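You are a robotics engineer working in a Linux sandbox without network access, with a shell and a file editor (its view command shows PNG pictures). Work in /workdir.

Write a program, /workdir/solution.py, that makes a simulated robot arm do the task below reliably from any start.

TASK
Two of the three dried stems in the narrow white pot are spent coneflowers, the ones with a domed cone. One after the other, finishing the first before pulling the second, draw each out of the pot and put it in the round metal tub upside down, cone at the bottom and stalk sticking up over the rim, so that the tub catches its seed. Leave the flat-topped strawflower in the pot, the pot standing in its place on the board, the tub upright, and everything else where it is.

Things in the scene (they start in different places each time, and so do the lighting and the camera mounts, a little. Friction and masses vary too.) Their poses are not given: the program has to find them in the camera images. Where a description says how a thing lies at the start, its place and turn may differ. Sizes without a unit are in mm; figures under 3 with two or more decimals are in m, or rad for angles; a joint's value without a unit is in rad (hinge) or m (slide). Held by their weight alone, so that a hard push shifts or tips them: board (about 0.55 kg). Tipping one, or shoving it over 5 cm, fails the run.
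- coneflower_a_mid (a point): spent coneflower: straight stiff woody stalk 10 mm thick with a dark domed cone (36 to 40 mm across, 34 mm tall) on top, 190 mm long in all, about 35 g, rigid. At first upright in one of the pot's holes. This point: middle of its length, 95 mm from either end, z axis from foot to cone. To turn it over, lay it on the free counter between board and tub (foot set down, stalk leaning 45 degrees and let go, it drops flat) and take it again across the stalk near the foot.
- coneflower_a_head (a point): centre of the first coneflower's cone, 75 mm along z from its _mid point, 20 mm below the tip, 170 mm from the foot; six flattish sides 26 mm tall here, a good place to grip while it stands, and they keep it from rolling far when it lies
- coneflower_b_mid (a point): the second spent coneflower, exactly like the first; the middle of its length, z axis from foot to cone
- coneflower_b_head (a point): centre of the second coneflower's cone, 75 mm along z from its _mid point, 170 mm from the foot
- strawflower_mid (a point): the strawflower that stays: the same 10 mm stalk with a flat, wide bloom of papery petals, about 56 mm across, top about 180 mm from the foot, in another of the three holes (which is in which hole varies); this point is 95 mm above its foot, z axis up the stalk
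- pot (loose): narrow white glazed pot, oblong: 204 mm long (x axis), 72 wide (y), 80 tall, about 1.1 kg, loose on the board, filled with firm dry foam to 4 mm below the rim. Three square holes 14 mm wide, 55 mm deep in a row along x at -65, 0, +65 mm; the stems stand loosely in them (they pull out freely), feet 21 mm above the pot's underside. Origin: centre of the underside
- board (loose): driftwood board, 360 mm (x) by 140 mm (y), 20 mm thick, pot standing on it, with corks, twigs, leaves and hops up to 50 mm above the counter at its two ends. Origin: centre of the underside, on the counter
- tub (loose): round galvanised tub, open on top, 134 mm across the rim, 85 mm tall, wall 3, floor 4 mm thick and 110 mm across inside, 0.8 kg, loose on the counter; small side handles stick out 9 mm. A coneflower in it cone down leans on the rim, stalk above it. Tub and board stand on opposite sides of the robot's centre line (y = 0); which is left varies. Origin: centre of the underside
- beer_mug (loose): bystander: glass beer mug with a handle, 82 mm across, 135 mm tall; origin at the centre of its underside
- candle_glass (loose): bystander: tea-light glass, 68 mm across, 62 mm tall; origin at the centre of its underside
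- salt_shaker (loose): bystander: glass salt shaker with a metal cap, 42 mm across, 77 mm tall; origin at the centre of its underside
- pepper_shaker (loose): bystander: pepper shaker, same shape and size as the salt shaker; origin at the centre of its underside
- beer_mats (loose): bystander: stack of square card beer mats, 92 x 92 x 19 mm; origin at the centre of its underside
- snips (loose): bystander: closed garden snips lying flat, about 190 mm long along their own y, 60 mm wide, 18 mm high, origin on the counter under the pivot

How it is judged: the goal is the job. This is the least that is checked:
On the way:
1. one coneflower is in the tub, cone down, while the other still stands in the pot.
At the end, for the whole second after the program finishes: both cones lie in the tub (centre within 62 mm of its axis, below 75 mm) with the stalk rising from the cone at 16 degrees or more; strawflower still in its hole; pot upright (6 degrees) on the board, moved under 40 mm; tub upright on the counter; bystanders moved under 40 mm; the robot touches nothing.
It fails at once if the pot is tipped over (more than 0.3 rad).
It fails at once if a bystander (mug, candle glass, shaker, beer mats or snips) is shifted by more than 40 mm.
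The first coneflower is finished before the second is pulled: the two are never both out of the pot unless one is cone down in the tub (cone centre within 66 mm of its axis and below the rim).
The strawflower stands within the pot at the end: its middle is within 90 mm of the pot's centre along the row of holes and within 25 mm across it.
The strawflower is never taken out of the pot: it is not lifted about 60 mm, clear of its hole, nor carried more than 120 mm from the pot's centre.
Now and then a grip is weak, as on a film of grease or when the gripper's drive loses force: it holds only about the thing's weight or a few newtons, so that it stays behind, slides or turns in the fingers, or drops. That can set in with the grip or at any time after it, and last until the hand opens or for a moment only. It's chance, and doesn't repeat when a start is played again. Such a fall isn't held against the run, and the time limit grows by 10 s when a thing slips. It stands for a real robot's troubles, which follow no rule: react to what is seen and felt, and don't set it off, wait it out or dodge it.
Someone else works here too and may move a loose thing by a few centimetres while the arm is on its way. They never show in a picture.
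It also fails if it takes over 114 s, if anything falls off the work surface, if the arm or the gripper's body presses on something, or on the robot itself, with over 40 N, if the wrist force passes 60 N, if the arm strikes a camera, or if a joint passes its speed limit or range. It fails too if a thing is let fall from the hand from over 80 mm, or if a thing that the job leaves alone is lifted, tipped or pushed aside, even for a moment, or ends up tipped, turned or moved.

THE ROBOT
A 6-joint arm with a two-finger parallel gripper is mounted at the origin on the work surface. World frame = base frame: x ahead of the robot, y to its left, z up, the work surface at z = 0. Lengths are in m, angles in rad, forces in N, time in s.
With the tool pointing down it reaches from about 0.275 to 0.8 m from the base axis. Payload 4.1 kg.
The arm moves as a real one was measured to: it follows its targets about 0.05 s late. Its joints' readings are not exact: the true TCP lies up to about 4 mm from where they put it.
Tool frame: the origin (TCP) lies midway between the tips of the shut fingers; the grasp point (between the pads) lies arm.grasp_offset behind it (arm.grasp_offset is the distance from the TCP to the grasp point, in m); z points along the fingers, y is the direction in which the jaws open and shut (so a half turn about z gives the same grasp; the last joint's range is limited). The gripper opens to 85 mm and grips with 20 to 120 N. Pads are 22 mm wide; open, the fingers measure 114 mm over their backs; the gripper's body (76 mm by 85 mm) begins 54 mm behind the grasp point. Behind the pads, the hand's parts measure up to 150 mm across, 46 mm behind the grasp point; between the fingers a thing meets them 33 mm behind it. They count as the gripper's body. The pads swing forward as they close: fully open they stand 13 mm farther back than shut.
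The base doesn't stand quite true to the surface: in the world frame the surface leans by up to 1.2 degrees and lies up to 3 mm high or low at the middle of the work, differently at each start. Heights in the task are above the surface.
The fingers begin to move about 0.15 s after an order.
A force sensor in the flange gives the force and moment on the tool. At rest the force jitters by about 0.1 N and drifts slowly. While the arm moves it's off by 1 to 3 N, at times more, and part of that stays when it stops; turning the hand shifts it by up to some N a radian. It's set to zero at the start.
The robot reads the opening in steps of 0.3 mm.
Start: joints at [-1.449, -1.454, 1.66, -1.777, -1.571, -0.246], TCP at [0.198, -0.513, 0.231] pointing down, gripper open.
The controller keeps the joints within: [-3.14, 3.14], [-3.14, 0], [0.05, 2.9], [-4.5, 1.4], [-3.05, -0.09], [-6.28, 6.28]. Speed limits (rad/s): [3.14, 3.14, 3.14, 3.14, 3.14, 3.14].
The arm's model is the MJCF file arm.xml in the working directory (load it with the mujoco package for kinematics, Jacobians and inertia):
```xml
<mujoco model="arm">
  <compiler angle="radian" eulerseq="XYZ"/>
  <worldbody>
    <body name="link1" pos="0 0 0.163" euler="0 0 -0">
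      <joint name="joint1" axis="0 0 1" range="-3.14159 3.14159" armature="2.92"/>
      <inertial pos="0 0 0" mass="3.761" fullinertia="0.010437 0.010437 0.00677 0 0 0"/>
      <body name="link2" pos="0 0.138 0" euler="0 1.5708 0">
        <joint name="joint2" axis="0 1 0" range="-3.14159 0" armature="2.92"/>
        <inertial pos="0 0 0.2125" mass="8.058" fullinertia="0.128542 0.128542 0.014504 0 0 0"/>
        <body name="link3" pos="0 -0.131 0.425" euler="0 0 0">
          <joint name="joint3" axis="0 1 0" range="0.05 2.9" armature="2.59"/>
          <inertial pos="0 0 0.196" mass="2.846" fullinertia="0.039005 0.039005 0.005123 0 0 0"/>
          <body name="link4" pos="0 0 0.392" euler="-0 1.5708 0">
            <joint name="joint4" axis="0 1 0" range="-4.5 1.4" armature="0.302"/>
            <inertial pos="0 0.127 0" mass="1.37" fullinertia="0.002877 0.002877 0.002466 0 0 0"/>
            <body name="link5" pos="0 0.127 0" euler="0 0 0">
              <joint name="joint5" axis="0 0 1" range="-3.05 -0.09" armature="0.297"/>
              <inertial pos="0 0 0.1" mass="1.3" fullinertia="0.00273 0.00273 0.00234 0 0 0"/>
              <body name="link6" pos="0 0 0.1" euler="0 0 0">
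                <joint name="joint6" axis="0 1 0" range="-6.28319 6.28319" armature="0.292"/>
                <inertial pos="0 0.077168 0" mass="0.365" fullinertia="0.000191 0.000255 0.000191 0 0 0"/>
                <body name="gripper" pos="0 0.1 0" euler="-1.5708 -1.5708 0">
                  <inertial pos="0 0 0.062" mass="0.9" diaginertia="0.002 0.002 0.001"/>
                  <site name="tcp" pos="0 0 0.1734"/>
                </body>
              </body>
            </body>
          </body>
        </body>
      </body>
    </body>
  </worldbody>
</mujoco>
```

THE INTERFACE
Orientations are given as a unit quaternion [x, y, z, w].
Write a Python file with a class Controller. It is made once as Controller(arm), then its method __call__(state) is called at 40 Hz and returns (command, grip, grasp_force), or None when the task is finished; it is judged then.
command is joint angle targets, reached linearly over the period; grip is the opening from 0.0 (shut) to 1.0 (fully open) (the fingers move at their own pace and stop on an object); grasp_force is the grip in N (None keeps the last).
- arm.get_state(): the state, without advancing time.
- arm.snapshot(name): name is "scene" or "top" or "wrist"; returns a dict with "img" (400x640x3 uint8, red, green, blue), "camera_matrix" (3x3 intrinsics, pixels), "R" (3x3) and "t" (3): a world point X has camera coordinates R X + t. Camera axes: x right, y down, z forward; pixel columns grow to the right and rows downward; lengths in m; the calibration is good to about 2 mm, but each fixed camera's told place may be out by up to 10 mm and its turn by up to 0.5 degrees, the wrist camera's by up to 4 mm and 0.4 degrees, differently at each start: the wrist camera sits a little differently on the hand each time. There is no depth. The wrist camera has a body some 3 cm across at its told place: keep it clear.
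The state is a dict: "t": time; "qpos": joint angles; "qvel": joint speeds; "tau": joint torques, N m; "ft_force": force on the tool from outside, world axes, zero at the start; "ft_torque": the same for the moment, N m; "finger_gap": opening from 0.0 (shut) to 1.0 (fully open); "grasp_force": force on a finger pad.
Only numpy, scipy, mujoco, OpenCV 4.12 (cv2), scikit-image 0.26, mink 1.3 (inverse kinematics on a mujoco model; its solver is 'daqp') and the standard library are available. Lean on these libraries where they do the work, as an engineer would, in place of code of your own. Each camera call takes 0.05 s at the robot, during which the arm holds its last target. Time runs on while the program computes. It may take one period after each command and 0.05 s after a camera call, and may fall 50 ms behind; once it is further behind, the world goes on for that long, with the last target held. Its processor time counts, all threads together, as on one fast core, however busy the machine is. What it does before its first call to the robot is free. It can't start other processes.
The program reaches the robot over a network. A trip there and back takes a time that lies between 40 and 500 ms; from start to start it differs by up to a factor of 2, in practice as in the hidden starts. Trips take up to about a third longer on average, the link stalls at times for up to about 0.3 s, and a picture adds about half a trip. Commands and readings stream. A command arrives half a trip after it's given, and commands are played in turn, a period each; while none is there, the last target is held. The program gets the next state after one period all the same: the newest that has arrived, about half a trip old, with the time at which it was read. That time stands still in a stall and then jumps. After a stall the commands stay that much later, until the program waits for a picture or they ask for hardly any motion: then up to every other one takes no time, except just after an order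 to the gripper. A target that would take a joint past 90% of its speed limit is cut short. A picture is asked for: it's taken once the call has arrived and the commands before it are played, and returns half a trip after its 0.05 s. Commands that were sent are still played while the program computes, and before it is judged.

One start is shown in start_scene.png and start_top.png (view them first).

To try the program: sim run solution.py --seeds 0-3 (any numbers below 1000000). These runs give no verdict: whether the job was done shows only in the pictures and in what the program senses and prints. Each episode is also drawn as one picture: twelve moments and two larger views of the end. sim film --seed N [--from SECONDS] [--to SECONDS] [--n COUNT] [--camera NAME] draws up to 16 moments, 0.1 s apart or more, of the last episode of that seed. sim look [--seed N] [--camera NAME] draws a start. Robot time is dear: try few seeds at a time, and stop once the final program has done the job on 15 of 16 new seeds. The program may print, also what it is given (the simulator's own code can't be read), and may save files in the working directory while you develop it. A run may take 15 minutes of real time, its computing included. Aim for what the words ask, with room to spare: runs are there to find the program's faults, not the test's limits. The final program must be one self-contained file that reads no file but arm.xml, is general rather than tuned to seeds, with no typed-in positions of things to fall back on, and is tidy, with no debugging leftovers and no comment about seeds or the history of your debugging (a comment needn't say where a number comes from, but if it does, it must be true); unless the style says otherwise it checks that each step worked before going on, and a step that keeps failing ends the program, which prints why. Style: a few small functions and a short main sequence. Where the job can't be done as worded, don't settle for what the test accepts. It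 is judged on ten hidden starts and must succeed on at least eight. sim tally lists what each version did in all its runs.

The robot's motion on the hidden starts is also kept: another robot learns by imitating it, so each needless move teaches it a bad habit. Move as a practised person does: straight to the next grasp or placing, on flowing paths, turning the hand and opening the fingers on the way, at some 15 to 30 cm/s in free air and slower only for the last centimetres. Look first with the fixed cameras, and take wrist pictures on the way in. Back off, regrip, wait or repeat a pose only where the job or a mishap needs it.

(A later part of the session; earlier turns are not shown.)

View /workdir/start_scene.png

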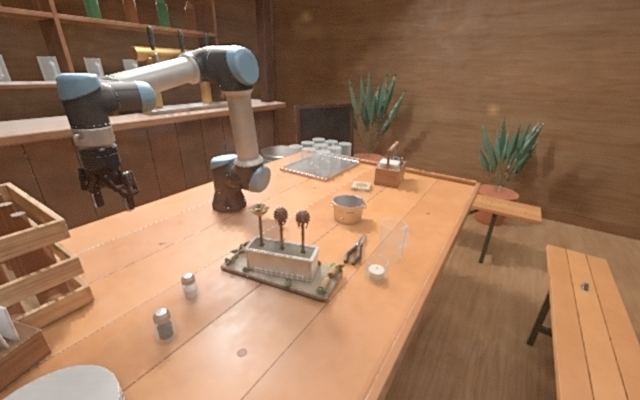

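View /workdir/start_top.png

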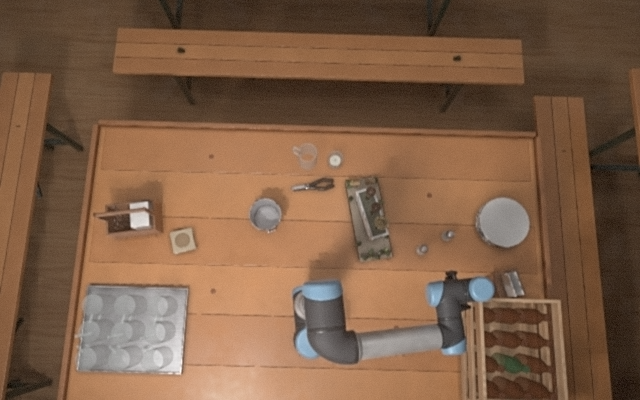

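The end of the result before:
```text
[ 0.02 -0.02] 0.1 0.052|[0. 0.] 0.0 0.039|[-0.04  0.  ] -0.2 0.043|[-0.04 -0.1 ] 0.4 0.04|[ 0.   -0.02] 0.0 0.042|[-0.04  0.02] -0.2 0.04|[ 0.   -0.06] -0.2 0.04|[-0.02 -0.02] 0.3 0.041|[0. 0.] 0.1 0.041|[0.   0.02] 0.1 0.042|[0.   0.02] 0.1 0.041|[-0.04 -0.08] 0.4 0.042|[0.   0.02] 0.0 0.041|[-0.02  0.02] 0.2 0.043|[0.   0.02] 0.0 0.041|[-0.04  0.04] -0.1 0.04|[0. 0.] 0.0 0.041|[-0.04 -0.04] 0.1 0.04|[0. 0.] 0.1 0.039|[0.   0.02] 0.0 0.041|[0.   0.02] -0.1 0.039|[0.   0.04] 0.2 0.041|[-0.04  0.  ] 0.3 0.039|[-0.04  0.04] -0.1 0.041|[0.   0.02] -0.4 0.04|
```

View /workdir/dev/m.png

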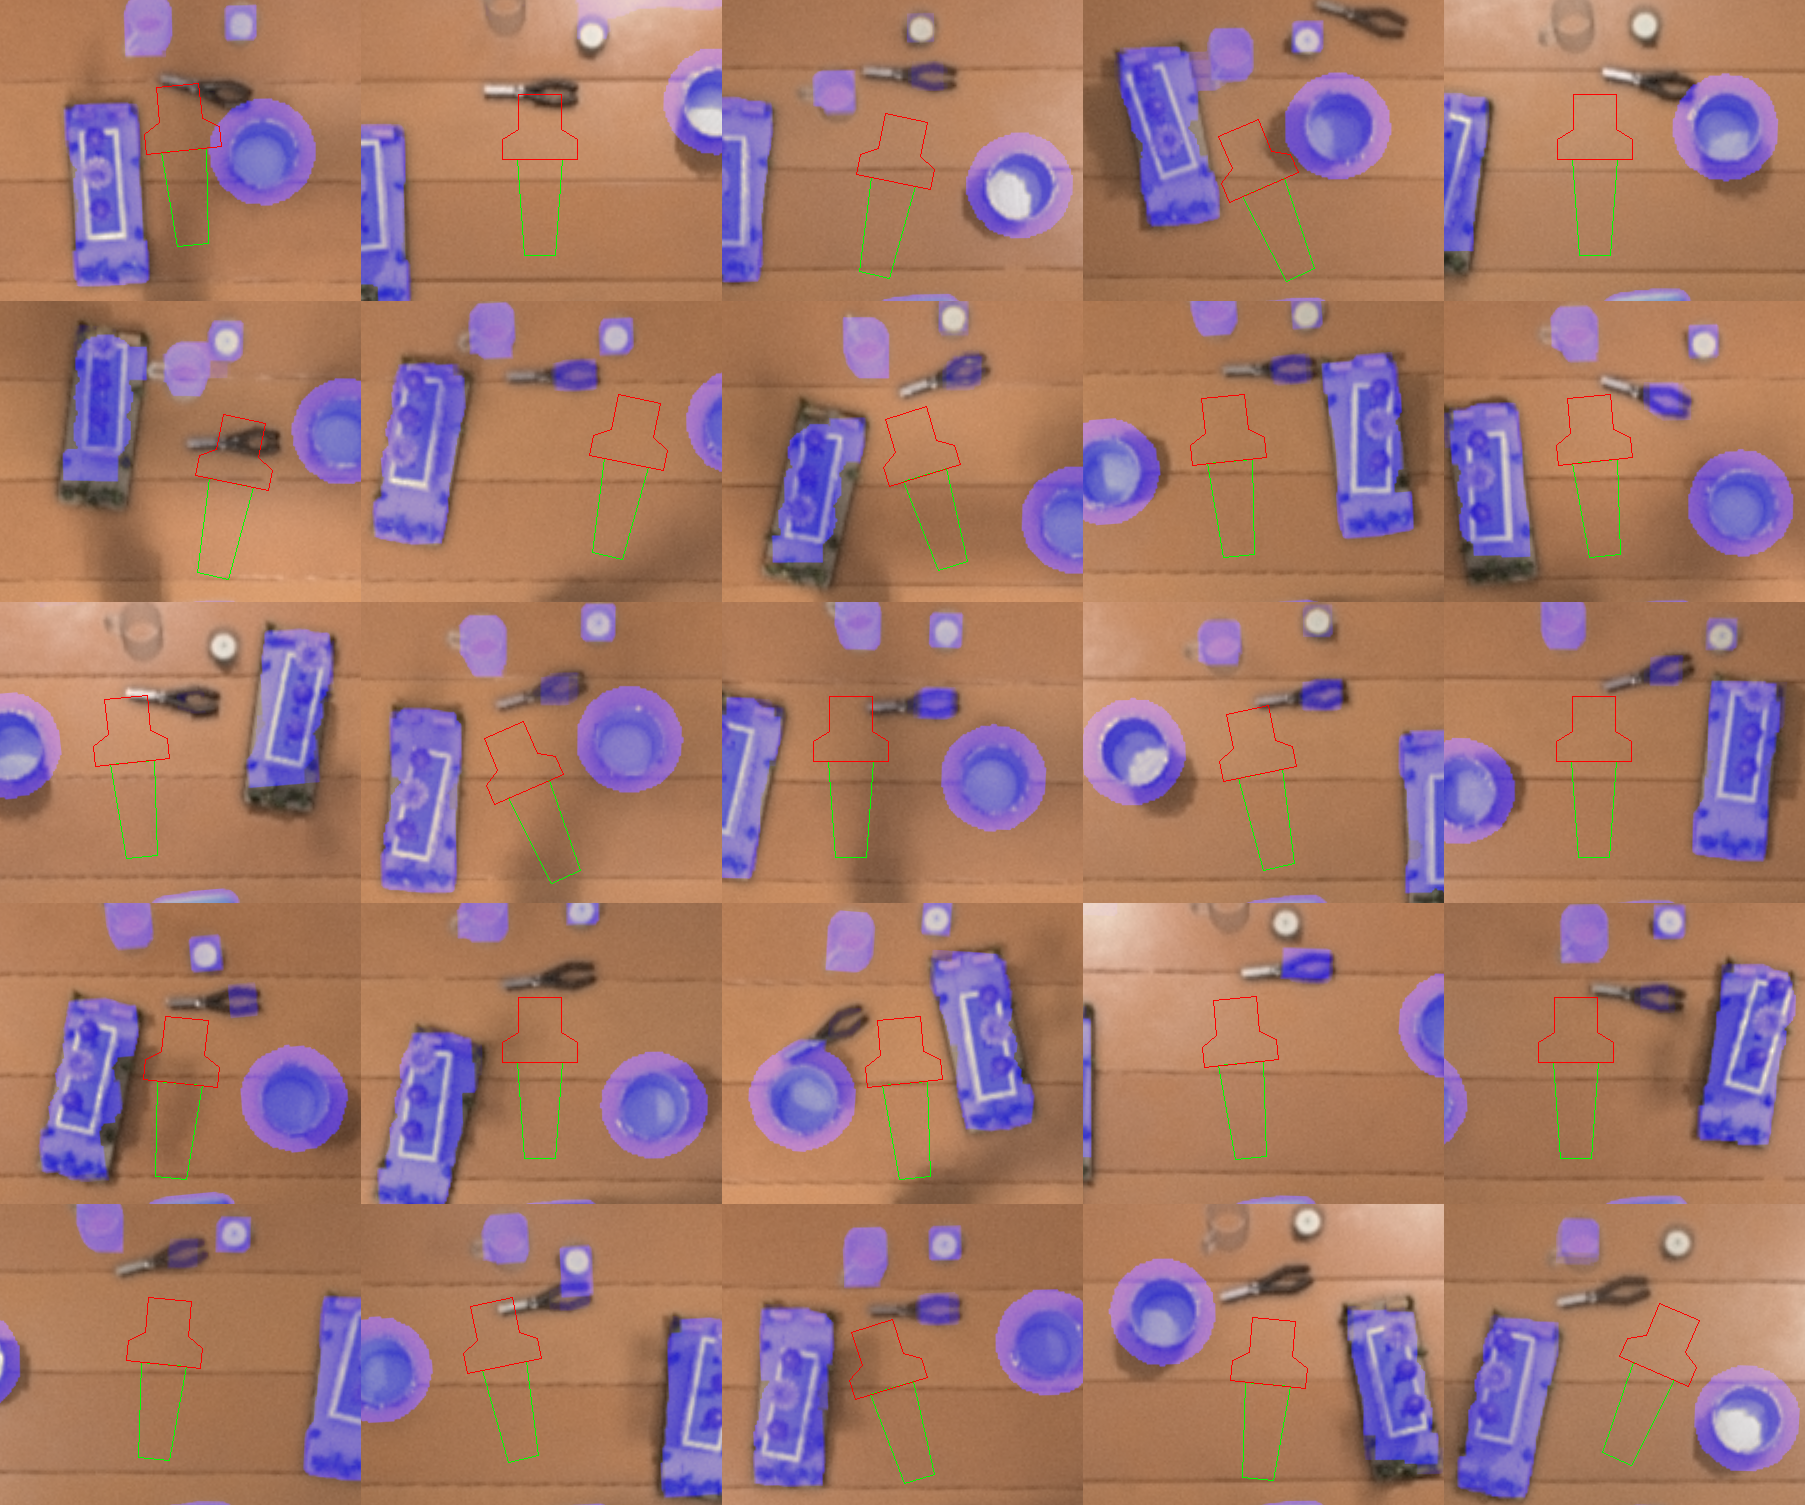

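```bash
cd /workdir && sim run solution.py --seeds 102,203,214,211 2>&1 | tail -60; sim tally | tail -15
```

```bash
cd /workdir && cat solution.py
```

```text
seed 102: ran (37.52 s, 0.05 s of it while the program computed)
  peaks (forces smoothed over 0.04 s; joint_speed as a share of its limit): {'wrist_N': 4.74, 'joint_speed': 0.61}; upsets: ['tub was moved 26 mm at 14.8 s']
  printed:
    Both coneflowers are seen cone down in the tub
seed 203: ran (37.62 s)
  peaks (forces smoothed over 0.04 s; joint_speed as a share of its limit): {'wrist_N': 5.87, 'joint_speed': 0.69}; upsets: ['tub was moved 23 mm at 14.8 s']
  printed:
    Both coneflowers are seen cone down in the tub
seed 214: ran (37.53 s, 0.07 s of it while the program computed)
  peaks (forces smoothed over 0.04 s; joint_speed as a share of its limit): {'wrist_N': 4.53, 'joint_speed': 0.66}; upsets: ['tub was moved 24 mm at 9.1 s']
  printed:
    Both coneflowers are seen cone down in the tub
seed 211: ran (43.68 s, 0.12 s of it while the program computed)
  peaks (forces smoothed over 0.04 s; joint_speed as a share of its limit): {'wrist_N': 5.25, 'joint_speed': 0.66}; upsets: ['tub was moved 22 mm at 14.9 s']
  printed:
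    At 7.5 s: the coneflower slipped from the fingers
    Both coneflowers are seen cone down in the tub
seed 102 drawn, picture: /workdir/pics/film_91_102.png
seed 203 drawn, picture: /workdir/pics/film_91_203.png
seed 211 drawn, picture: /workdir/pics/film_91_211.png
seed 214 drawn, picture: /workdir/pics/film_91_214.png
4 run
versions 1-4: 26 runs
version 5, dev/run.py: 6 runs, on seeds 2-7; peak wrist force 61 N, highest fall 6 mm, largest shift of a thing to be left alone 0 mm
version 6, dev/run.py: 4 runs, on seeds 6-9; peak wrist force 21 N, highest fall 5 mm, largest shift of a thing to be left alone 0 mm
version 7, dev/run.py: 6 runs, on seeds 6,8,10-13; peak wrist force 16 N, highest fall 1 mm, largest shift of a thing to be left alone 0 mm
version 8, dev/run.py: 4 runs, on seeds 10-13; peak wrist force 0 N, highest fall 0 mm, largest shift of a thing to be left alone 0 mm
version 9, dev/run.py: 4 runs, on seeds 10-13; peak wrist force 5 N, highest fall 287 mm, largest shift of a thing to be left alone 0 mm
version 10, dev/run.py: 4 runs, on seeds 14-17; peak wrist force 6 N, highest fall 653 mm, largest shift of a thing to be left alone 1 mm
version 11, dev/run.py: 3 runs, on seeds 14-15,18; peak wrist force 11 N, highest fall 3 mm, largest shift of a thing to be left alone 0 mm
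version 12, dev/run.py: 4 runs, on seeds 8-9,11,15; peak wrist force 5 N, highest fall 7 mm, largest shift of a thing to be left alone 0 mm
version 13, solution.py: 8 runs, on seeds 100-107; peak wrist force 83 N, highest fall 7 mm, largest shift of a thing to be left alone 12 mm
version 14, dev/run.py: 1 runs, on seeds 105; peak wrist force 4 N, highest fall 4 mm, largest shift of a thing to be left alone 0 mm
version 15, solution.py: 17 runs, on seeds 105,200-215; peak wrist force 6 N, highest fall 46 mm, largest shift of a thing to be left alone 0 mm
version 16, solution.py as it stands: 4 runs, on seeds 102,203,211,214; peak wrist force 6 N, highest fall 4 mm, largest shift of a thing to be left alone 0 mm
```

```text
"""Put the pot's two coneflowers upside down in the tub, one after the other.

Each is drawn out by its cone, laid on the counter between board and tub, taken
again near its foot and lowered cone first into the tub.

A hand pose is [x, y, z, heading, tilt] of the TCP. The jaws open across the
heading and the wrist camera trails it. Tilt 0 points straight down; a positive
tilt swings the fingers back, against the heading.
"""
from collections import deque

import cv2
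import mink
import mujoco
import numpy as np
from scipy.ndimage import grey_closing, grey_opening, median_filter
from scipy.optimize import least_squares
from scipy.spatial.transform import Rotation

cv2.setNumThreads(1)

PERIOD = 0.025
UP = np.array([0.0, 0.0, 1.0])
WORK_CENTRE, WORK_HALF = np.array([0.54, 0.0, 0.0]), (0.24, 0.46)  # the area that is searched

POT_RIM, HOLES, HEAD_HEIGHT = 0.100, (-0.065, 0.0, 0.065), 0.211
TUB_RIM, TUB_RADIUS = 0.085, 0.067
IN_TUB = 0.047  # a cone on the tub's floor is seen within this of its axis
STEM, CONE_RADIUS, STALK_RADIUS = 0.170, 0.019, 0.005  # STEM: from foot to centre of cone
TIP_RADIUS, SEEN_WIDTH = 0.017, 0.0093  # the cone's tip and the stalk's width as the colour maps show them
FLAT = (CONE_RADIUS - STALK_RADIUS) / STEM  # slope of a stem that lies on the counter

OPEN, OPEN_CONE, OPEN_STALK = 0.085, 0.062, 0.032
GRIP_FORCE, BUMP_FORCE = 40.0, 20.0
FAST, MEDIUM, SLOW = 0.28, 0.17, 0.08
TURN_RATE, TILT_RATE = 1.5, 1.2
CONE_DEPTH, STALK_DEPTH = 0.016, 0.0065  # how far behind the TCP each is gripped
STALK_GRIP = 0.062  # where the stalk is gripped, from its foot
LAY_REACH = 0.33  # the foot is best set down about this far ahead of the base
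CONE_TILT = np.radians(-28)  # of the hand, when it grips the upright cone
LEAN = np.radians(76)  # of the stalk from upright, when it is let go on the counter
DIP = np.radians(48)  # of the stalk from level, when it is let go in the tub
TRIES = 5  # for each coneflower


class Mishap(Exception):
    """A step did not work."""


def along(heading, slope=0.0):
    """Unit vector(s) of this heading and upward slope."""
    parts = np.cos(heading) * np.cos(slope), np.sin(heading) * np.cos(slope), np.sin(slope)
    return np.stack(np.broadcast_arrays(*parts), -1)


def across(heading):
    return along(heading + np.pi / 2)


def unit(v):
    return v / np.linalg.norm(v, axis=-1, keepdims=True)


def level(point, z):
    return np.r_[point[:2], z]


def apart(a, b):
    """Distance seen from above."""
    return np.linalg.norm(a[..., :2] - b[..., :2], axis=-1)


def tool_axes(heading, tilt):
    return Rotation.from_euler("ZY", [heading, np.pi + tilt]).as_matrix()


def pose(point, heading, tilt=0.0, depth=0.0):
    """The hand pose that has `point` lying `depth` behind the TCP."""
    return np.r_[point + depth * tool_axes(heading, tilt)[:, 2], heading, tilt]


def in_reach(hand_pose):
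    """Whether the wrist is neither too near the base nor too far from it."""
    return 0.26 < np.linalg.norm((hand_pose[:3] - 0.273 * tool_axes(*hand_pose[3:])[:, 2])[:2]) < 0.80


def raised(hand_pose, height):
    return hand_pose + np.r_[height * UP, 0, 0]


# ---------------------------------------------------------------- seeing

class View:
    """One picture: its geometry, and colour maps that are high on each kind of thing."""

    def __init__(self, shot):
        self.projection = shot["camera_matrix"] @ shot["R"]
        self.focal, self.eye = shot["camera_matrix"][0, 0], -shot["R"].T @ shot["t"]
        r, g, b = cv2.split(np.log(cv2.GaussianBlur(np.float32(shot["img"]), (0, 0), 0.8) + 6))
        rg, gb = r - g, g - b
        counter = (rg[::8, ::8] > 0.15) & (gb[::8, ::8] > 0.12)
        self.white, self.black, self.grey, self.chroma = b, -np.exp(r), b - r, np.dstack([rg, gb])
        self.olive = gb * np.median(rg[::8, ::8][counter] / gb[::8, ::8][counter]) - rg
        self.maroon = 0.08 * np.minimum(np.median(r[::8, ::8][counter]) - r, 0.8) - self.olive
        self.cone = np.clip(np.min([self.maroon / 0.08, (0.02 - self.olive) / 0.06, gb / 0.10 - 0.4], 0), 0, 1)
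        self.brown = np.clip((rg - 0.04) / 0.11, 0, 1)
        self.stalk = np.clip(np.minimum(self.olive / 0.10, rg / 0.08), 0, 1)

    def pixel(self, points):
        p = (points - self.eye) @ self.projection.T
        return p[..., :2] / p[..., 2:]

    def at_height(self, point, z):
        """The point at height z on the line of sight through `point`."""
        return self.eye + (point - self.eye) * (z - self.eye[2]) / (point[2] - self.eye[2])


def sample(image, pixels, border=cv2.BORDER_REPLICATE):
    return cv2.remap(image, np.float32(pixels), None, cv2.INTER_LINEAR, borderMode=border)


def grid(half, step):
    x, y = np.meshgrid(*(step * np.arange(-int(h / step), int(h / step) + 1) for h in half), indexing="ij")
    return np.dstack([x, y, 0 * x])


def match(view, image, pattern, size, centre, half, step, headings=(0.0,)):
    """Best (contrast, point, heading) of a flat +1/-1 pattern in the level plane round `centre`."""
    patch, points = grid((size, size), step), centre + grid(np.add(half, size), step)
    plan, middle = sample(image, view.pixel(points)), len(patch) // 2
    results = []
    for heading in headings:
        t = pattern(patch @ along(heading), patch @ across(heading))
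        t = np.float32((t > 0) / (t > 0).sum() - (t < 0) / (t < 0).sum())
        _, score, _, (j, i) = cv2.minMaxLoc(cv2.matchTemplate(plan, t, cv2.TM_CCORR))
        results.append((score, points[i + middle, j + middle], heading))
    return max(results, key=lambda result: result[0])


def outside_pot(u, v):
    return np.maximum(abs(u) - 0.102, abs(v) - 0.036)


def pot_pattern(u, v):
    """The rim against the foam within it and what lies just outside."""
    out = outside_pot(u, v)
    return 1.0 * (abs(out + 0.004) < 0.004) - (abs(out + 0.016) < 0.004) - (abs(out - 0.008) < 0.004)


def disc_pattern(radius):
    return lambda u, v: 1.0 * (np.hypot(u, v) < radius) - (abs(np.hypot(u, v) - radius - 0.014) < 0.008)


def ring(centre, radius):
    """Points and outward normals of a level circle."""
    normals = along(np.linspace(0, 2 * np.pi, 48, endpoint=False))
    return centre + radius * normals, normals


def fit_outlines(parts, guess, spread, reaches):
    """Fit x so that each (view, image, outline) has outline(x, eye) where its image falls off.

    An outline is points and outward normals; edges are sought `reaches` pixels along these.
    """
    x = guess = np.array(guess, float)
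    for reach in reaches:
        steps, edges = np.arange(-reach - 1, reach + 1.1, 0.25), []
        for view, image, outline in parts:
            points, normals = outline(x, view.eye)
            p = view.pixel(points)
            n = unit(view.pixel(points + 0.001 * normals) - p)
            profile = sample(image, p[:, None] + n[:, None] * steps[:, None])
            fall = profile[:, :-8] - profile[:, 8:]
            if reach > 3:
                fall = median_filter(fall, (7, 1))  # in a wide search, neighbouring points have to agree
            seen = (fall.max(1) > 0.4 * np.median(fall.max(1))) & np.all((p > 0) & (p < image.shape[::-1]), 1)
            edges.append((view, outline, p + n * steps[4 + fall.argmax(1), None], n * seen[:, None]))

        def misfit(x):
            errors = [((view.pixel(outline(x, view.eye)[0]) - p) * n).sum(1) for view, outline, p, n in edges]
            return np.concatenate(errors + [(x - guess) / spread])

        x = least_squares(misfit, x, loss="soft_l1", f_scale=0.7, x_scale=spread, ftol=1e-3, max_nfev=15).x
    return x


def edge_contrast(view, image, points, normals):
    """By how much `image` typically falls across an outline."""
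    inner, outer = (sample(image, view.pixel(points + step * normals)[None]) for step in (-0.002, 0.002))
    return np.median(inner - outer)


def camera_shift(view, tcp, axes):
    """The wrist camera's true place less its told one, in the tool frame, from the open pads' edges."""
    edges = [([0.0095, 0.0448, -0.0145], [0.0095, 0.0473, -0.0145], [1, 0, 0]),
             ([0.006, 0.0428, -0.013], [-0.006, 0.0428, -0.013], [0, -1, 0]),
             ([-0.011, 0.0428, -0.020], [-0.011, 0.0428, -0.032], [0, -1, 0])]
    points = np.vstack([np.linspace(a, b, 8) * [1, s, 1] for a, b, _ in edges for s in (1, -1)])
    normals = np.vstack([np.tile(n, (8, 1)) * [1, s, 1] for _, _, n in edges for s in (1, -1)])
    pads = (view, view.black, lambda x, eye: (tcp + (points - x) @ axes.T, normals @ axes.T))
    return fit_outlines([pads], np.zeros(3), np.full(3, 0.004), (18, 8, 3))


def find_pot(view):
    """Centre of the pot's rim and the heading of its row of holes."""
    score, centre, heading = match(view, view.white, pot_pattern, 0.12, level(WORK_CENTRE, POT_RIM), WORK_HALF, 0.004,
                                   np.radians(np.arange(-90, 90, 3)))
    if score < 0.12:
        raise Mishap("the pot is not to be seen")
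    return centre, heading


def find_tub(view, near, half, heading=0.0, hidden=np.inf):
    """Centre of the tub's rim. The part more than `hidden` past its middle, along `heading`, is left out."""
    def pattern(u, v):
        return disc_pattern(TUB_RADIUS)(u, v) * (u < hidden)

    def rim(x, eye):
        points, normals = ring(x, TUB_RADIUS)
        shown = TUB_RADIUS * normals @ along(heading) < hidden
        return points[shown], normals[shown]

    score, centre, _ = match(view, view.grey, pattern, 0.09, level(near, TUB_RIM), half, 0.003, [heading])
    if score < 0.15:
        raise Mishap("the tub is not to be seen")
    return fit_outlines([(view, view.grey, rim)], centre, np.array([0.004, 0.004, 0.001]), (10, 5, 3))


def painted(view, image, centre, radius, value):
    """A copy of `image` with a level disc set to `value`."""
    return cv2.fillConvexPoly(image.copy(), np.int32(view.pixel(ring(centre, radius)[0])), value)


def find_things(view, holes, tub):
    """Maps of all that is on the counter, being greyer than it, and of what of that stands tall."""
    grey = np.uint8(np.clip(100 * view.grey + 128, 0, 255))
    things = np.clip((np.float32(grey) - cv2.medianBlur(grey, 51) - 4) / 6, 0, 1)
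    light = cv2.dilate(view.black, np.ones((5, 5))) < 0.6 * np.median(view.black)
    tall = grey_opening(grey_closing(things * light, 9), 13)  # the flat snips are dark or thin
    for centre, radius in [(tub, TUB_RADIUS + 0.035)] + [(hole, 0.055) for hole in holes]:
        tall = painted(view, tall, centre, radius, 1)
    return things, tall


def find_lay_site(view, holes, tub):
    """(foot, heading) between pot and tub at which the lying stem and the leaning hand keep clear of things."""
    things, tall = (cv2.GaussianBlur(image, (0, 0), 2) for image in find_things(view, holes, tub))
    changes = np.stack(np.meshgrid(np.linspace(-0.04, 0.02, 4), np.linspace(-0.1, 0.1, 11),
                                   np.linspace(-0.4, 0.4, 9)), -1).reshape(-1, 3)
    feet = [LAY_REACH, (holes[1, 1] + tub[1]) / 2, STALK_RADIUS] + changes * [1, 1, 0]
    ahead, side = along(changes[:, 2])[:, None], across(changes[:, 2])[:, None]
    cost = 0.004 * np.square(changes / [0.04, 0.1, 0.4]).sum(1)
    stem, fingers, body = (0.10, (0.125, 0.05), 0.0), (0.13, (0.13, 0.09), 0.07), (0.29, (0.06, 0.07), 0.08)
    for image, (middle, half, height) in ((things, stem), (tall, fingers), (tall, body)):
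        u, v, _ = grid(half, 0.01).reshape(-1, 3).T[:, :, None]
        cost += sample(image, view.pixel(feet[:, None] + (middle + u) * ahead + v * side + height * UP)).mean(1)
    return feet[cost.argmin()], changes[cost.argmin(), 2]


def find_cones(view, image, centre, half, contrast):
    """Where cone-sized discs stand out by `contrast` in the level plane round `centre`, the clearest first."""
    cones = []
    while len(cones) < 6:
        score, point, _ = match(view, image, disc_pattern(CONE_RADIUS), 0.042, centre, half, max(half) / 60)
        if score < contrast:
            break
        cones.append(point)
        image = painted(view, image, point, CONE_RADIUS + 0.003, 0)
    return cones


def cones_in_pot(view, pot, row):
    """Centres of the cones that stand over the pot, in the order of the row."""
    cones = find_cones(view, view.cone, level(pot, HEAD_HEIGHT), (0.12, 0.12), 0.55)
    return sorted((c for c in cones if abs((c - pot) @ across(row)) < 0.045), key=lambda c: c @ along(row))


def cones_in_tub(view, tub):
    """Places, from the tub's axis, of the cones on its floor."""
    inside = painted(view, 0 * view.brown, tub, TUB_RADIUS - 0.004, 1)
    cones = find_cones(view, inside * view.brown, level(tub, 0.027), (0.06, 0.06), 0.4)
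    return [cone - tub for cone in cones if apart(cone, tub) < IN_TUB]


def stalk_direction(views, cone, slopes):
    """(contrast, heading, slope) of the clearest stalk that leads up to `cone`."""
    headings, slopes = (a.ravel() for a in np.meshgrid(np.radians(np.arange(-135, 225, 1.5)), slopes))
    axes = cone - np.linspace(0.045, STEM - 0.005, 20)[:, None] * along(headings, slopes)[:, None]
    flank, scores = 0.012 * across(headings)[:, None], 0
    for view in views:
        middle, left, right = (sample(view.stalk, view.pixel(axes + side * flank), cv2.BORDER_CONSTANT)
                               for side in (0, 1, -1))
        scores += (middle - np.maximum(left, right)).mean(1) / len(views)
    return scores.max(), headings[scores.argmax()], slopes[scores.argmax()]


def stalk_end(view, cone, heading, slope):
    """Where the stalk's colour stops, going back from the cone."""
    axis = cone - np.arange(0.11, STEM + 0.035, 0.0005)[:, None] * along(heading, slope)
    band = axis[:, None] + np.linspace(-0.008, 0.008, 9)[:, None] * across(heading)
    profile = sample(view.stalk, view.pixel(band)).mean(1)
    return axis[np.argmax(np.cumsum(profile - (profile[:50].mean() + profile[-15:].mean()) / 2))]


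def stalk_outline(x, eye):
    """Both sides of the stalk and its end, for x = [foot, heading, slope, stalk radius]."""
    foot, direction = x[:3], along(x[3], x[4])
    side = unit(np.cross(direction, eye - foot))
    axis = foot + np.linspace(0.01, 0.13, 20)[:, None] * direction
    end = foot + np.linspace(-0.002, 0.002, 16)[:, None] * side
    normals = np.repeat([side, -side, -direction], [20, 20, 16], axis=0)
    return np.vstack([axis + x[5] * side, axis - x[5] * side, end]), normals


def dome_outline(x, eye):
    """The cone's rounded tip, for the same x."""
    direction = along(x[3], x[4])
    centre = x[:3] + (STEM + 0.020 - TIP_RADIUS) * direction
    side = unit(np.cross(direction, eye - centre))
    angles = np.linspace(-1.0, 1.0, 32)[:, None]
    normals = np.cos(angles) * unit(np.cross(eye - centre, side)) + np.sin(angles) * side
    return centre + TIP_RADIUS * normals, normals


def find_stem(views, cone):
    """(foot, heading, slope) of the stem with this cone; its length gives its distance.

    In a single view it is taken to lie flat. Of two views the first is the closer one.
< truncated lines 329-396 >
...return tool_axes(*self.pose[3:])

    @property
    def gap(self):
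        return self.state["finger_gap"] * OPEN

    @property
    def push(self):
        return np.linalg.norm(self.state["ft_force"] - self.free_force)

    def look(self):
        """Take a wrist picture. The hand is in free air then, so the force is zeroed too."""
        view = View(self.arm.snapshot("wrist"))
        view.eye += self.axes @ self.shift
        self.state = self.arm.get_state()
        self.free_force = self.state["ft_force"]
        return view

    def step(self, target):
        self.pose = target
        self.task.set_target(mink.SE3.from_rotation_and_translation(mink.SO3.from_matrix(self.axes), target[:3]))
        for _ in range(2):
            self.kinematics.integrate_inplace(mink.solve_ik(self.kinematics, [self.task], 1.0, "daqp", 1e-6), 1.0)
        self.state = yield self.kinematics.q, self.opening / OPEN, GRIP_FORCE

    def move(self, *legs):
        """Pass through the (pose, speed) legs with rounded corners; brake on a bump or a loss."""
        path = [self.pose]
        for target, speed in legs:
            change = abs(target - path[-1])
            duration = max(np.linalg.norm(change[:3]) / speed, change[3] / TURN_RATE, change[4] / TILT_RATE)
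            path.extend(np.linspace(path[-1], target, max(round(duration / PERIOD), 1) + 1)[1:])
        weights = np.hanning(18)[1:-1]
        recent = deque([self.pose] * len(weights), len(weights))
        push_limit, trouble = self.push + BUMP_FORCE, None
        for point in path[1:]:
            recent.append(point)
            yield from self.step(np.average(recent, 0, weights))
            if self.push > push_limit:
                trouble = "the hand bumped into something"
            elif self.held and self.gap < 0.5 * self.held:
                trouble = "the coneflower slipped from the fingers"
            if trouble:
                break
        for _ in weights[1:]:
            recent.append(recent[-1])
            yield from self.step(np.average(recent, 0, weights))
        if trouble:
            raise Mishap(trouble)

    def wait_until(self, done, failure):
        for _ in range(int(2.5 / PERIOD)):
            if done():
                return
            yield from self.step(self.pose)
        raise Mishap(failure)

    def grasp(self, width):
        self.opening = 0.0
        yield from self.wait_until(lambda: self.gap < 0.5 * width or self.state["grasp_force"] > 10,
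                                   "the grip did not take hold")
        if self.gap < 0.5 * width:
            raise Mishap("the fingers shut on nothing")
        self.held = width

    def release(self, opening):
        free = min(self.gap + 0.010, opening - 0.003)
        self.opening, self.held = opening, None
        yield from self.wait_until(lambda: self.gap > free, "the fingers did not open")


# ---------------------------------------------------------------- the job

class Job:
    """The steps of the job, and what is known of the scene."""

    def __init__(self, arm):
        self.hand = Hand(arm)
        top = View(arm.snapshot("top"))
        self.pot, self.row = find_pot(top)
        self.tub = find_tub(top, WORK_CENTRE, WORK_HALF)
        self.lay_site, self.lay_heading = find_lay_site(top, self.holes, self.tub)
        self.binned = []  # places of the cones in the tub

    @property
    def holes(self):
        return self.pot + np.outer(HOLES, along(self.row))

    @property
    def tub_heading(self):
        """Straight ahead, but turned towards the centre line where that spares the arm's reach."""
        return -np.sign(self.tub[1]) * np.clip(3 * (np.hypot(*self.tub[:2]) - 0.62), 0, 0.4)

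    @property
    def free_side(self):
        """From the tub's axis to the half of it that the next cone goes in."""
        side = 0.022 * across(self.tub_heading)
        return -side if self.binned and self.binned[0] @ side > 0 else side

    def above_tub(self, height, short):
        """The upright hand over the tub's free half, `short` of its middle."""
        return pose(level(self.tub + self.free_side - short * along(self.tub_heading), height), self.tub_heading)

    def grip_cone(self):
        """Look into the pot and grip a coneflower by its cone; return the cone's centre."""
        hand, above = self.hand, pose(level(self.pot - 0.015 * along(self.row), 0.32), self.row)
        hand.opening = OPEN
        rise = hand.pose + 0.35 * (above - hand.pose)
        rise[2] = max(rise[2], 0.285)
        yield from hand.move((rise, FAST), (above, FAST))
        cones = cones_in_pot(hand.look(), self.pot, self.row)
        if len(cones) + len(self.binned) != 2:
            raise Mishap(f"{len(cones)} cones are seen in the pot and {len(self.binned)} in the tub")
        self.pot = self.pot + level(cones[0] - min(self.holes, key=lambda hole: apart(hole, cones[0])), 0)
        final = pose(cones[0], self.row, CONE_TILT, CONE_DEPTH)
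        hand.opening = OPEN_CONE
        yield from hand.move((raised(final, 0.07), FAST), (raised(final, 0.02), MEDIUM), (final, SLOW))
        yield from hand.grasp(2 * CONE_RADIUS)
        return cones[0]

    def lay_down(self, cone):
        """Draw the stem out, set its foot on the counter, lean it over and let go; return (cone, heading).

        The cone ends on an arc about the foot, which also suits a stem that hangs loosely in the fingers.
        """
        def holding(centre, heading, lean):
            return pose(centre, heading, lean + CONE_TILT, CONE_DEPTH)

        hand, foot, heading = self.hand, self.lay_site, self.lay_heading
        out = cone + 0.115 * UP
        aside = out + 0.06 * across(self.row) * np.sign((foot - cone) @ across(self.row))
        over = foot + 0.185 * along(heading, 1.4)
        glide = level((aside + over) / 2, out[2] - 0.01)
        swings = np.linspace(0.45, LEAN, 5)
        arc = [(holding(foot + STEM * along(heading, np.pi / 2 - swing), heading, lean), FAST if swing < 1 else MEDIUM)
               for swing, lean in zip(swings, swings + (0.2, 0.1, 0.04, 0, 0))]
        yield from hand.move((raised(hand.pose, 0.03), MEDIUM), (holding(out, self.row, 0), FAST),
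                             (holding(aside, self.row, 0.1), FAST), (holding(glide, heading, 0.35), FAST),
                             (holding(over, heading, 0.55), FAST), *arc)
        yield from hand.release(OPEN_CONE)
        return foot + STEM * along(heading, FLAT), heading

    def room(self, hand_pose):
        """How far the half-open hand and its camera stay from the pot, its stems and the tub."""
        corners = [(x * a, y * b, z) for a in (1, -1) for b in (1, 0, -1) for x, y, z in (
            (0.011, 0.031, 0.0), (0.018, 0.045, -0.035), (0.020, 0.070, -0.062), (0.038, 0.045, -0.075))]
        points = hand_pose[:3] + np.array(corners + [(0.09, 0.01, -0.125)]) @ tool_axes(*hand_pose[3:]).T
        u, v, z = (points - self.pot) @ along(self.row), (points - self.pot) @ across(self.row), points[:, 2]
        return min(np.maximum(outside_pot(u, v), z - POT_RIM).min(),
                   np.maximum(outside_pot(u, v) + 0.008, z - HEAD_HEIGHT - 0.02).min(),
                   np.maximum(apart(points, self.tub) - TUB_RADIUS, z - TUB_RIM).min())

    def may_be_propped(self, cone, heading):
        """Whether a stem that lies so comes near enough to the board or the tub to rest on it."""
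        points = np.linspace(cone, cone - STEM * along(heading), 8)
        u, v = (points - self.pot) @ along(self.row), (points - self.pot) @ across(self.row)
        return np.any((abs(u) < 0.22) & (abs(v) < 0.085) | (apart(points, self.tub) < TUB_RADIUS + 0.01))

    def locate_stem(self, cone, heading, earlier):
        """Look from above the loose stem; return the view and the stem's (foot, heading, slope)."""
        hand, above = self.hand, pose(level(cone - 0.095 * along(heading), 0.145), heading)
        if not in_reach(above):
            raise Mishap("the coneflower lies out of reach")
        if earlier and min(map(self.room, np.linspace(hand.pose, above, 8))) < 0.03:
            above = raised(above, 0.12)
        hand.opening = OPEN
        yield from hand.move((above, FAST))
        view = hand.look()
        loose = self.find_loose(view, cone, (0.09, 0.09))
        if loose is None:
            raise Mishap("the coneflower is not where it should lie")
        if not (earlier and self.may_be_propped(*loose)):
            return view, find_stem([view], loose[0])
        z = min(np.arange(0.01, 0.16, 0.002),
                key=lambda z: apart(view.at_height(loose[0], z), earlier.at_height(cone, z)))
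        return view, find_stem([view, earlier], view.at_height(loose[0], z))

    def grip_stalk(self, cone, heading, earlier=None):
        """Grip the loose stem across its stalk. `earlier` is the view that a lost stem was found in."""
        hand = self.hand
        view, (foot, heading, slope) = yield from self.locate_stem(cone, heading, earlier)
        grips = [pose(foot + at * along(heading, slope), heading, FLAT - slope, STALK_DEPTH)
                 for at in STALK_GRIP + np.array([0, -0.015, 0.015, -0.03, 0.03])]
        grips = [g for g in grips if self.room(g) > 0.004 and in_reach(g)]
        if earlier:
            grips = [g for g in grips if g[2] > 0.021 or bare_counter(view, g)]
        if not grips:
            raise Mishap("there is no room to grip the stalk")
        final = grips[0]
        hand.opening = OPEN_STALK
        yield from hand.move((raised(final, max(0.06, hand.pose[2] - final[2] - 0.08)), FAST),
                             (raised(final, 0.015), MEDIUM), (final, SLOW))
        yield from hand.grasp(2 * STALK_RADIUS)

    def carry_to_tub(self):
        """Lift the stem and bring it close over the tub; lift it high if it could sweep the pot."""
        hand, above = self.hand, self.above_tub(0.215, 0.04)
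        if abs(above[3] - hand.pose[3]) > 1.0 or self.room(hand.pose) < 0.04:
            lift = raised(hand.pose, 0.27 - hand.pose[2])
        else:
            lift = raised(hand.pose, 0.06)
        rise = lift + 0.35 * (above - lift)
        rise[2] = max(lift[2], 0.19)
        yield from hand.move((raised(hand.pose, 0.02), MEDIUM), (lift, FAST), (rise, FAST), (above, FAST),
                             (self.above_tub(0.16, 0.04), MEDIUM))

    def put_in_tub(self):
        """See where the tub is and how the stem sits in the fingers, and set it in cone down."""
        hand, heading = self.hand, self.hand.pose[3]
        view = hand.look()
        self.tub = find_tub(view, self.tub, (0.07, 0.07), heading, -0.005)
        length, droop = held_stem(view, hand.pose[:3], heading)
        dip = max(DIP, droop)
        cone = self.tub + self.free_side + 0.016 * along(heading) - 0.047 * UP
        point = cone - length * along(heading, -dip)
        final = pose(level(point, max(point[2], self.tub[2] + 0.022)), heading, dip - droop, STALK_DEPTH)
        halfway = pose(level(final, max(final[2], hand.pose[2])), heading, 0.6 * final[4])
        yield from hand.move((halfway, MEDIUM), (raised(final, 0.015), MEDIUM), (final, SLOW))
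        yield from hand.release(OPEN_STALK)
        before = len(self.binned)
        yield from self.count_binned((pose(final[:3], heading, final[4], -0.035), MEDIUM))
        if len(self.binned) <= before:
            raise Mishap("the cone is not in the tub")

    def count_binned(self, *legs):
        """Rise over the tub, by way of `legs`, and note the cones that lie in it."""
        yield from self.hand.move(*legs, (self.above_tub(0.225, 0.025), FAST))
        view = self.hand.look()
        self.tub = find_tub(view, self.tub, (0.06, 0.06))
        self.binned = cones_in_tub(view, self.tub)

    def find_loose(self, view, centre, half):
        """(cone, heading) of a stem in view that neither stands in the pot nor lies in the tub, or None."""
        best, loose = 0.5, None
        for cone in find_cones(view, view.cone, level(centre, CONE_RADIUS), half, 0.3):
            if apart(cone, self.tub) > IN_TUB and apart(view.at_height(cone, HEAD_HEIGHT), self.holes).min() > 0.022:
                score, heading, _ = stalk_direction([view], cone, [FLAT])
                if score > best:
                    best, loose = score, (cone, heading)
        return loose

    def search(self, attempt):
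        """After a mishap, let go and look round, from higher each time.

        Returns (cone, heading, view) of a loose stem, or None if there is none.
        """
        hand = self.hand
        if hand.held and hand.gap > 0.5 * hand.held and hand.pose[2] > 0.2:
            raise Mishap("the coneflower is still held, too high to let go")
        hand.held = None
        if hand.push > 0.5 * BUMP_FORCE:
            yield from hand.move((raised(hand.pose, 0.01), SLOW))
        yield from hand.release(max(hand.opening, OPEN_STALK if hand.gap < 0.02 else OPEN_CONE))
        if self.room(hand.pose) > 0.03:
            hand.opening = OPEN
        height = np.clip(hand.pose[2], 0.23, 0.29) + 0.04 * attempt
        above = pose(level(0.6 * hand.pose[:3] + 0.4 * (self.lay_site + 0.1 * along(0)), height), 0.0)
        yield from hand.move((raised(hand.pose, max(0.26 - hand.pose[2], 0)), FAST), (above, FAST))
        view = hand.look()
        loose = self.find_loose(view, above[:3] + 0.06 * along(0), (0.6 * height, 0.9 * height))
        if loose:
            return *loose, view
        if apart(above, self.tub) < apart(above, self.pot):
            yield from self.count_binned()
        return None

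    def bin_next(self):
        """Get one more coneflower into the tub, going on from wherever a mishap leaves it."""
        before = len(self.binned)
        for attempt in range(TRIES):
            try:
                loose = (yield from self.search(attempt)) if attempt else None
                if len(self.binned) > before:
                    return
                if loose is None:
                    cone = yield from self.grip_cone()
                    loose = yield from self.lay_down(cone)
                yield from self.grip_stalk(*loose)
                yield from self.carry_to_tub()
                yield from self.put_in_tub()
                return
            except Mishap as why:
                print(f"At {self.hand.state['t']:.1f} s: {why}")
        raise Mishap(f"a coneflower is not in the tub after {TRIES} tries")


def main(arm):
    try:
        job = Job(arm)
        while len(job.binned) < 2:
            yield from job.bin_next()
        print("Both coneflowers are seen cone down in the tub")
    except Mishap as why:
        print("Stopped:", why)


class Controller:
    def __init__(self, arm):
        self.steps, self.started = main(arm), False

    def __call__(self, state):
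        message, self.started = state if self.started else None, True
        try:
            return self.steps.send(message)
        except StopIteration:
            return None
```

View /workdir/pics/film_91_102.png

```bash
cd /workdir && sed -n 325,400p solution.py; awk 'length>120' solution.py; python -m pyflakes solution.py 2>&1 | head
```

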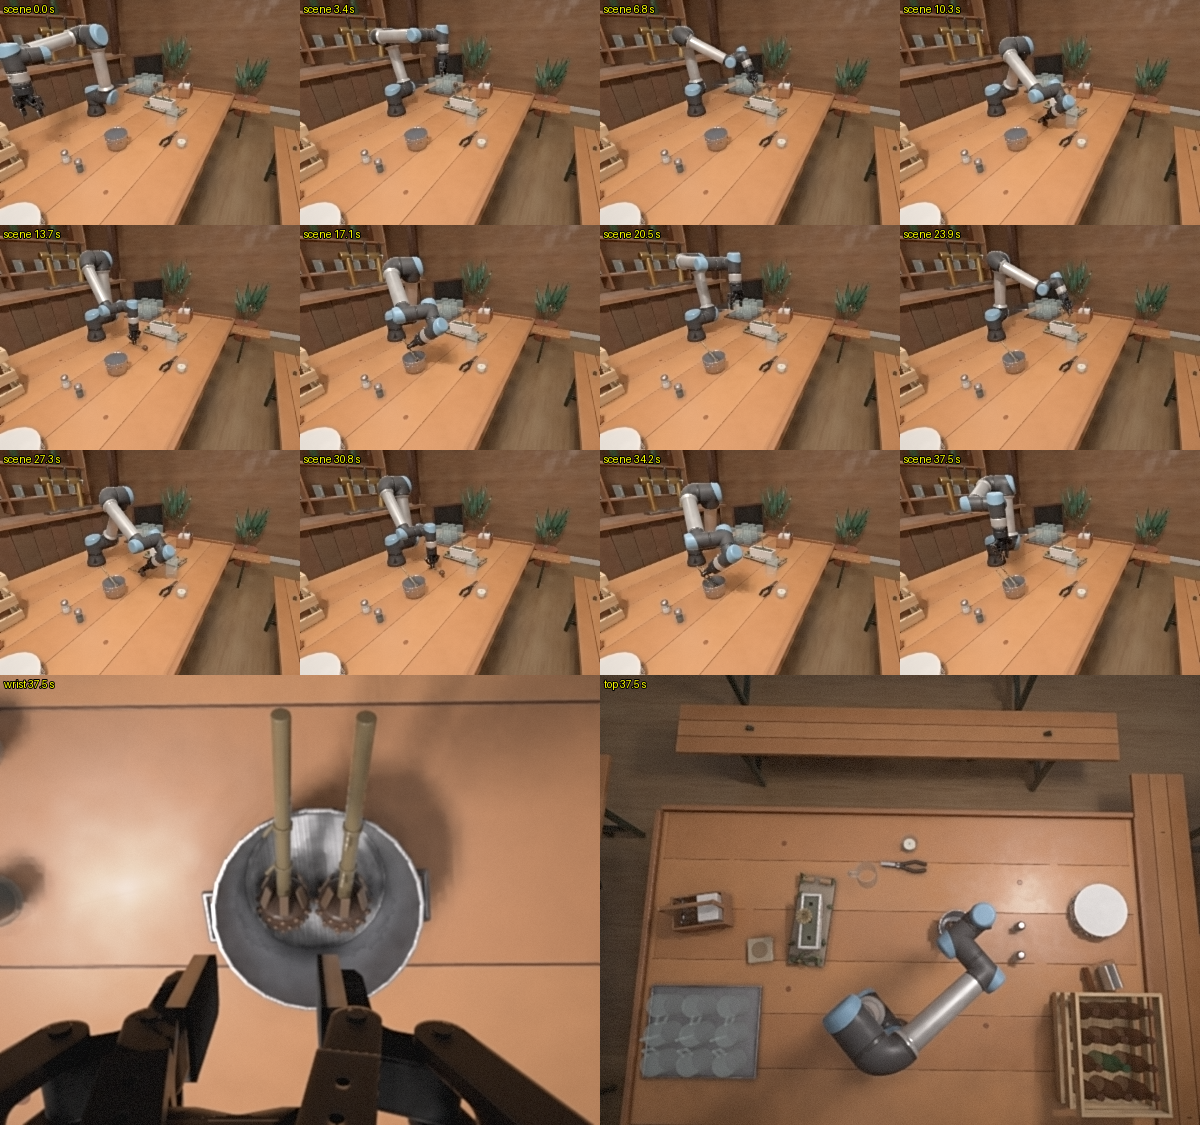

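```text
def find_stem(views, cone):
    """(foot, heading, slope) of the stem with this cone; its length gives its distance.

    In a single view it is taken to lie flat. Of two views the first is the closer one.
    """
    flat = len(views) == 1
    score, heading, slope = stalk_direction(views, cone, [FLAT] if flat else np.arange(-0.7, 0.9, 0.1))
    if score < 0.25:
        raise Mishap("no stalk is to be seen at the cone")
    parts = [part for v in views for part in ((v, v.olive, stalk_outline), (v, v.maroon, dome_outline))]
    x = fit_outlines(parts, np.r_[stalk_end(views[0], cone, heading, slope), heading, slope, STALK_RADIUS],
                     np.array([0.02, 0.02, 0.02, 0.2, 0.001 if flat else 0.2, 0.001]), (9, 6, 3))
    view, fitted = views[0], x[:3] + STEM * along(x[3], x[4])
    ends = (edge_contrast(view, view.olive, *(part[-16:] for part in stalk_outline(x, view.eye))),
            edge_contrast(view, view.maroon, *dome_outline(x, view.eye)))
    if min(ends) < 0.02 or x[2] < -0.005 or np.linalg.norm(fitted - cone) > 0.025:
        raise Mishap("the stem's outline does not fit")
    if not flat and abs(x[4] - FLAT) < 0.05:
        return find_stem([view], fitted)
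    return x[:3], x[3], x[4]


def bare_counter(view, hand_pose):
    """Whether both half-open fingertips would come down on the counter's colour."""
    tips = np.vstack([grid((0.013, 0.007), 0.006) + [0, side * 0.026, 0] for side in (1, -1)])
    colours = sample(view.grey, view.pixel(hand_pose[:3] + tips @ tool_axes(*hand_pose[3:]).T))
    return colours.max() < 0.6 * np.median(view.grey)


def held_stem(view, tcp, heading):
    """(length from grip to cone, droop) of the stem in the upright hand.

    Its foot end shows beside the fingertips, and the stalk's width there gives its distance.
    """
    grip = tcp + STALK_DEPTH * UP
    column = int(view.pixel(grip + 0.02 * UP - 0.03 * along(heading))[0])
    bottom = int(view.pixel(tcp - 0.013 * along(heading))[1])
    strip = np.s_[bottom:0:-1, column - 42:column + 43]
    chroma = cv2.blur(view.chroma[strip], (1, 5))
    edges = np.linalg.norm(chroma[:, 4:] - chroma[:, :-4], axis=-1)
    edged = median_filter(np.minimum(edges[:, :37].max(1), edges[:, 44:].max(1)), 15) > 0.028
    start = np.argmax(edged[:50])
    rows = start + np.argmin(np.r_[edged[start:], False])
    if rows - start < 12:
        return 0.135, 1.4  # the foot has swung up between the fingers, so the stem hangs
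    profile = grey_closing(np.median(view.olive[strip][max(rows - 30, 0):rows - 5], 0), 7)
    width = sum(np.argmax(half < (half[:8].mean() + half.min()) / 2) for half in (profile[42:], profile[41::-1]))
    depth = min(view.focal * SEEN_WIDTH / max(width, 1), np.linalg.norm(grip - view.eye) - 0.02)
    foot = view.eye + depth * np.linalg.solve(view.projection, [column, bottom - rows, 1.0])
    droop = np.arctan2(foot[2] - grip[2], apart(foot, grip))
    return STEM - np.linalg.norm(foot - grip), droop if droop > 0.12 else -FLAT


# ---------------------------------------------------------------- moving

class Hand:
    """Streams smooth moves to the arm. Its generators yield commands and are sent states."""

    def __init__(self, arm):
        self.kinematics = mink.Configuration(mujoco.MjModel.from_xml_path("arm.xml"))
        self.task = mink.FrameTask("tcp", "site", position_cost=1.0, orientation_cost=0.3)
        self.arm, self.state = arm, arm.get_state()
        self.kinematics.update(self.state["qpos"])
        tcp = self.kinematics.get_transform_frame_to_world("tcp", "site")
        x_axis = tcp.rotation().as_matrix()[:, 0]
        self.pose = pose(tcp.translation(), np.arctan2(-x_axis[1], -x_axis[0]))
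        self.opening, self.held, self.shift = OPEN, None, np.zeros(3)
        self.shift = camera_shift(self.look(), self.pose[:3], self.axes)

    @property
    def axes(self):
        return tool_axes(*self.pose[3:])

    @property
    def gap(self):
        return self.state["finger_gap"] * OPEN
```

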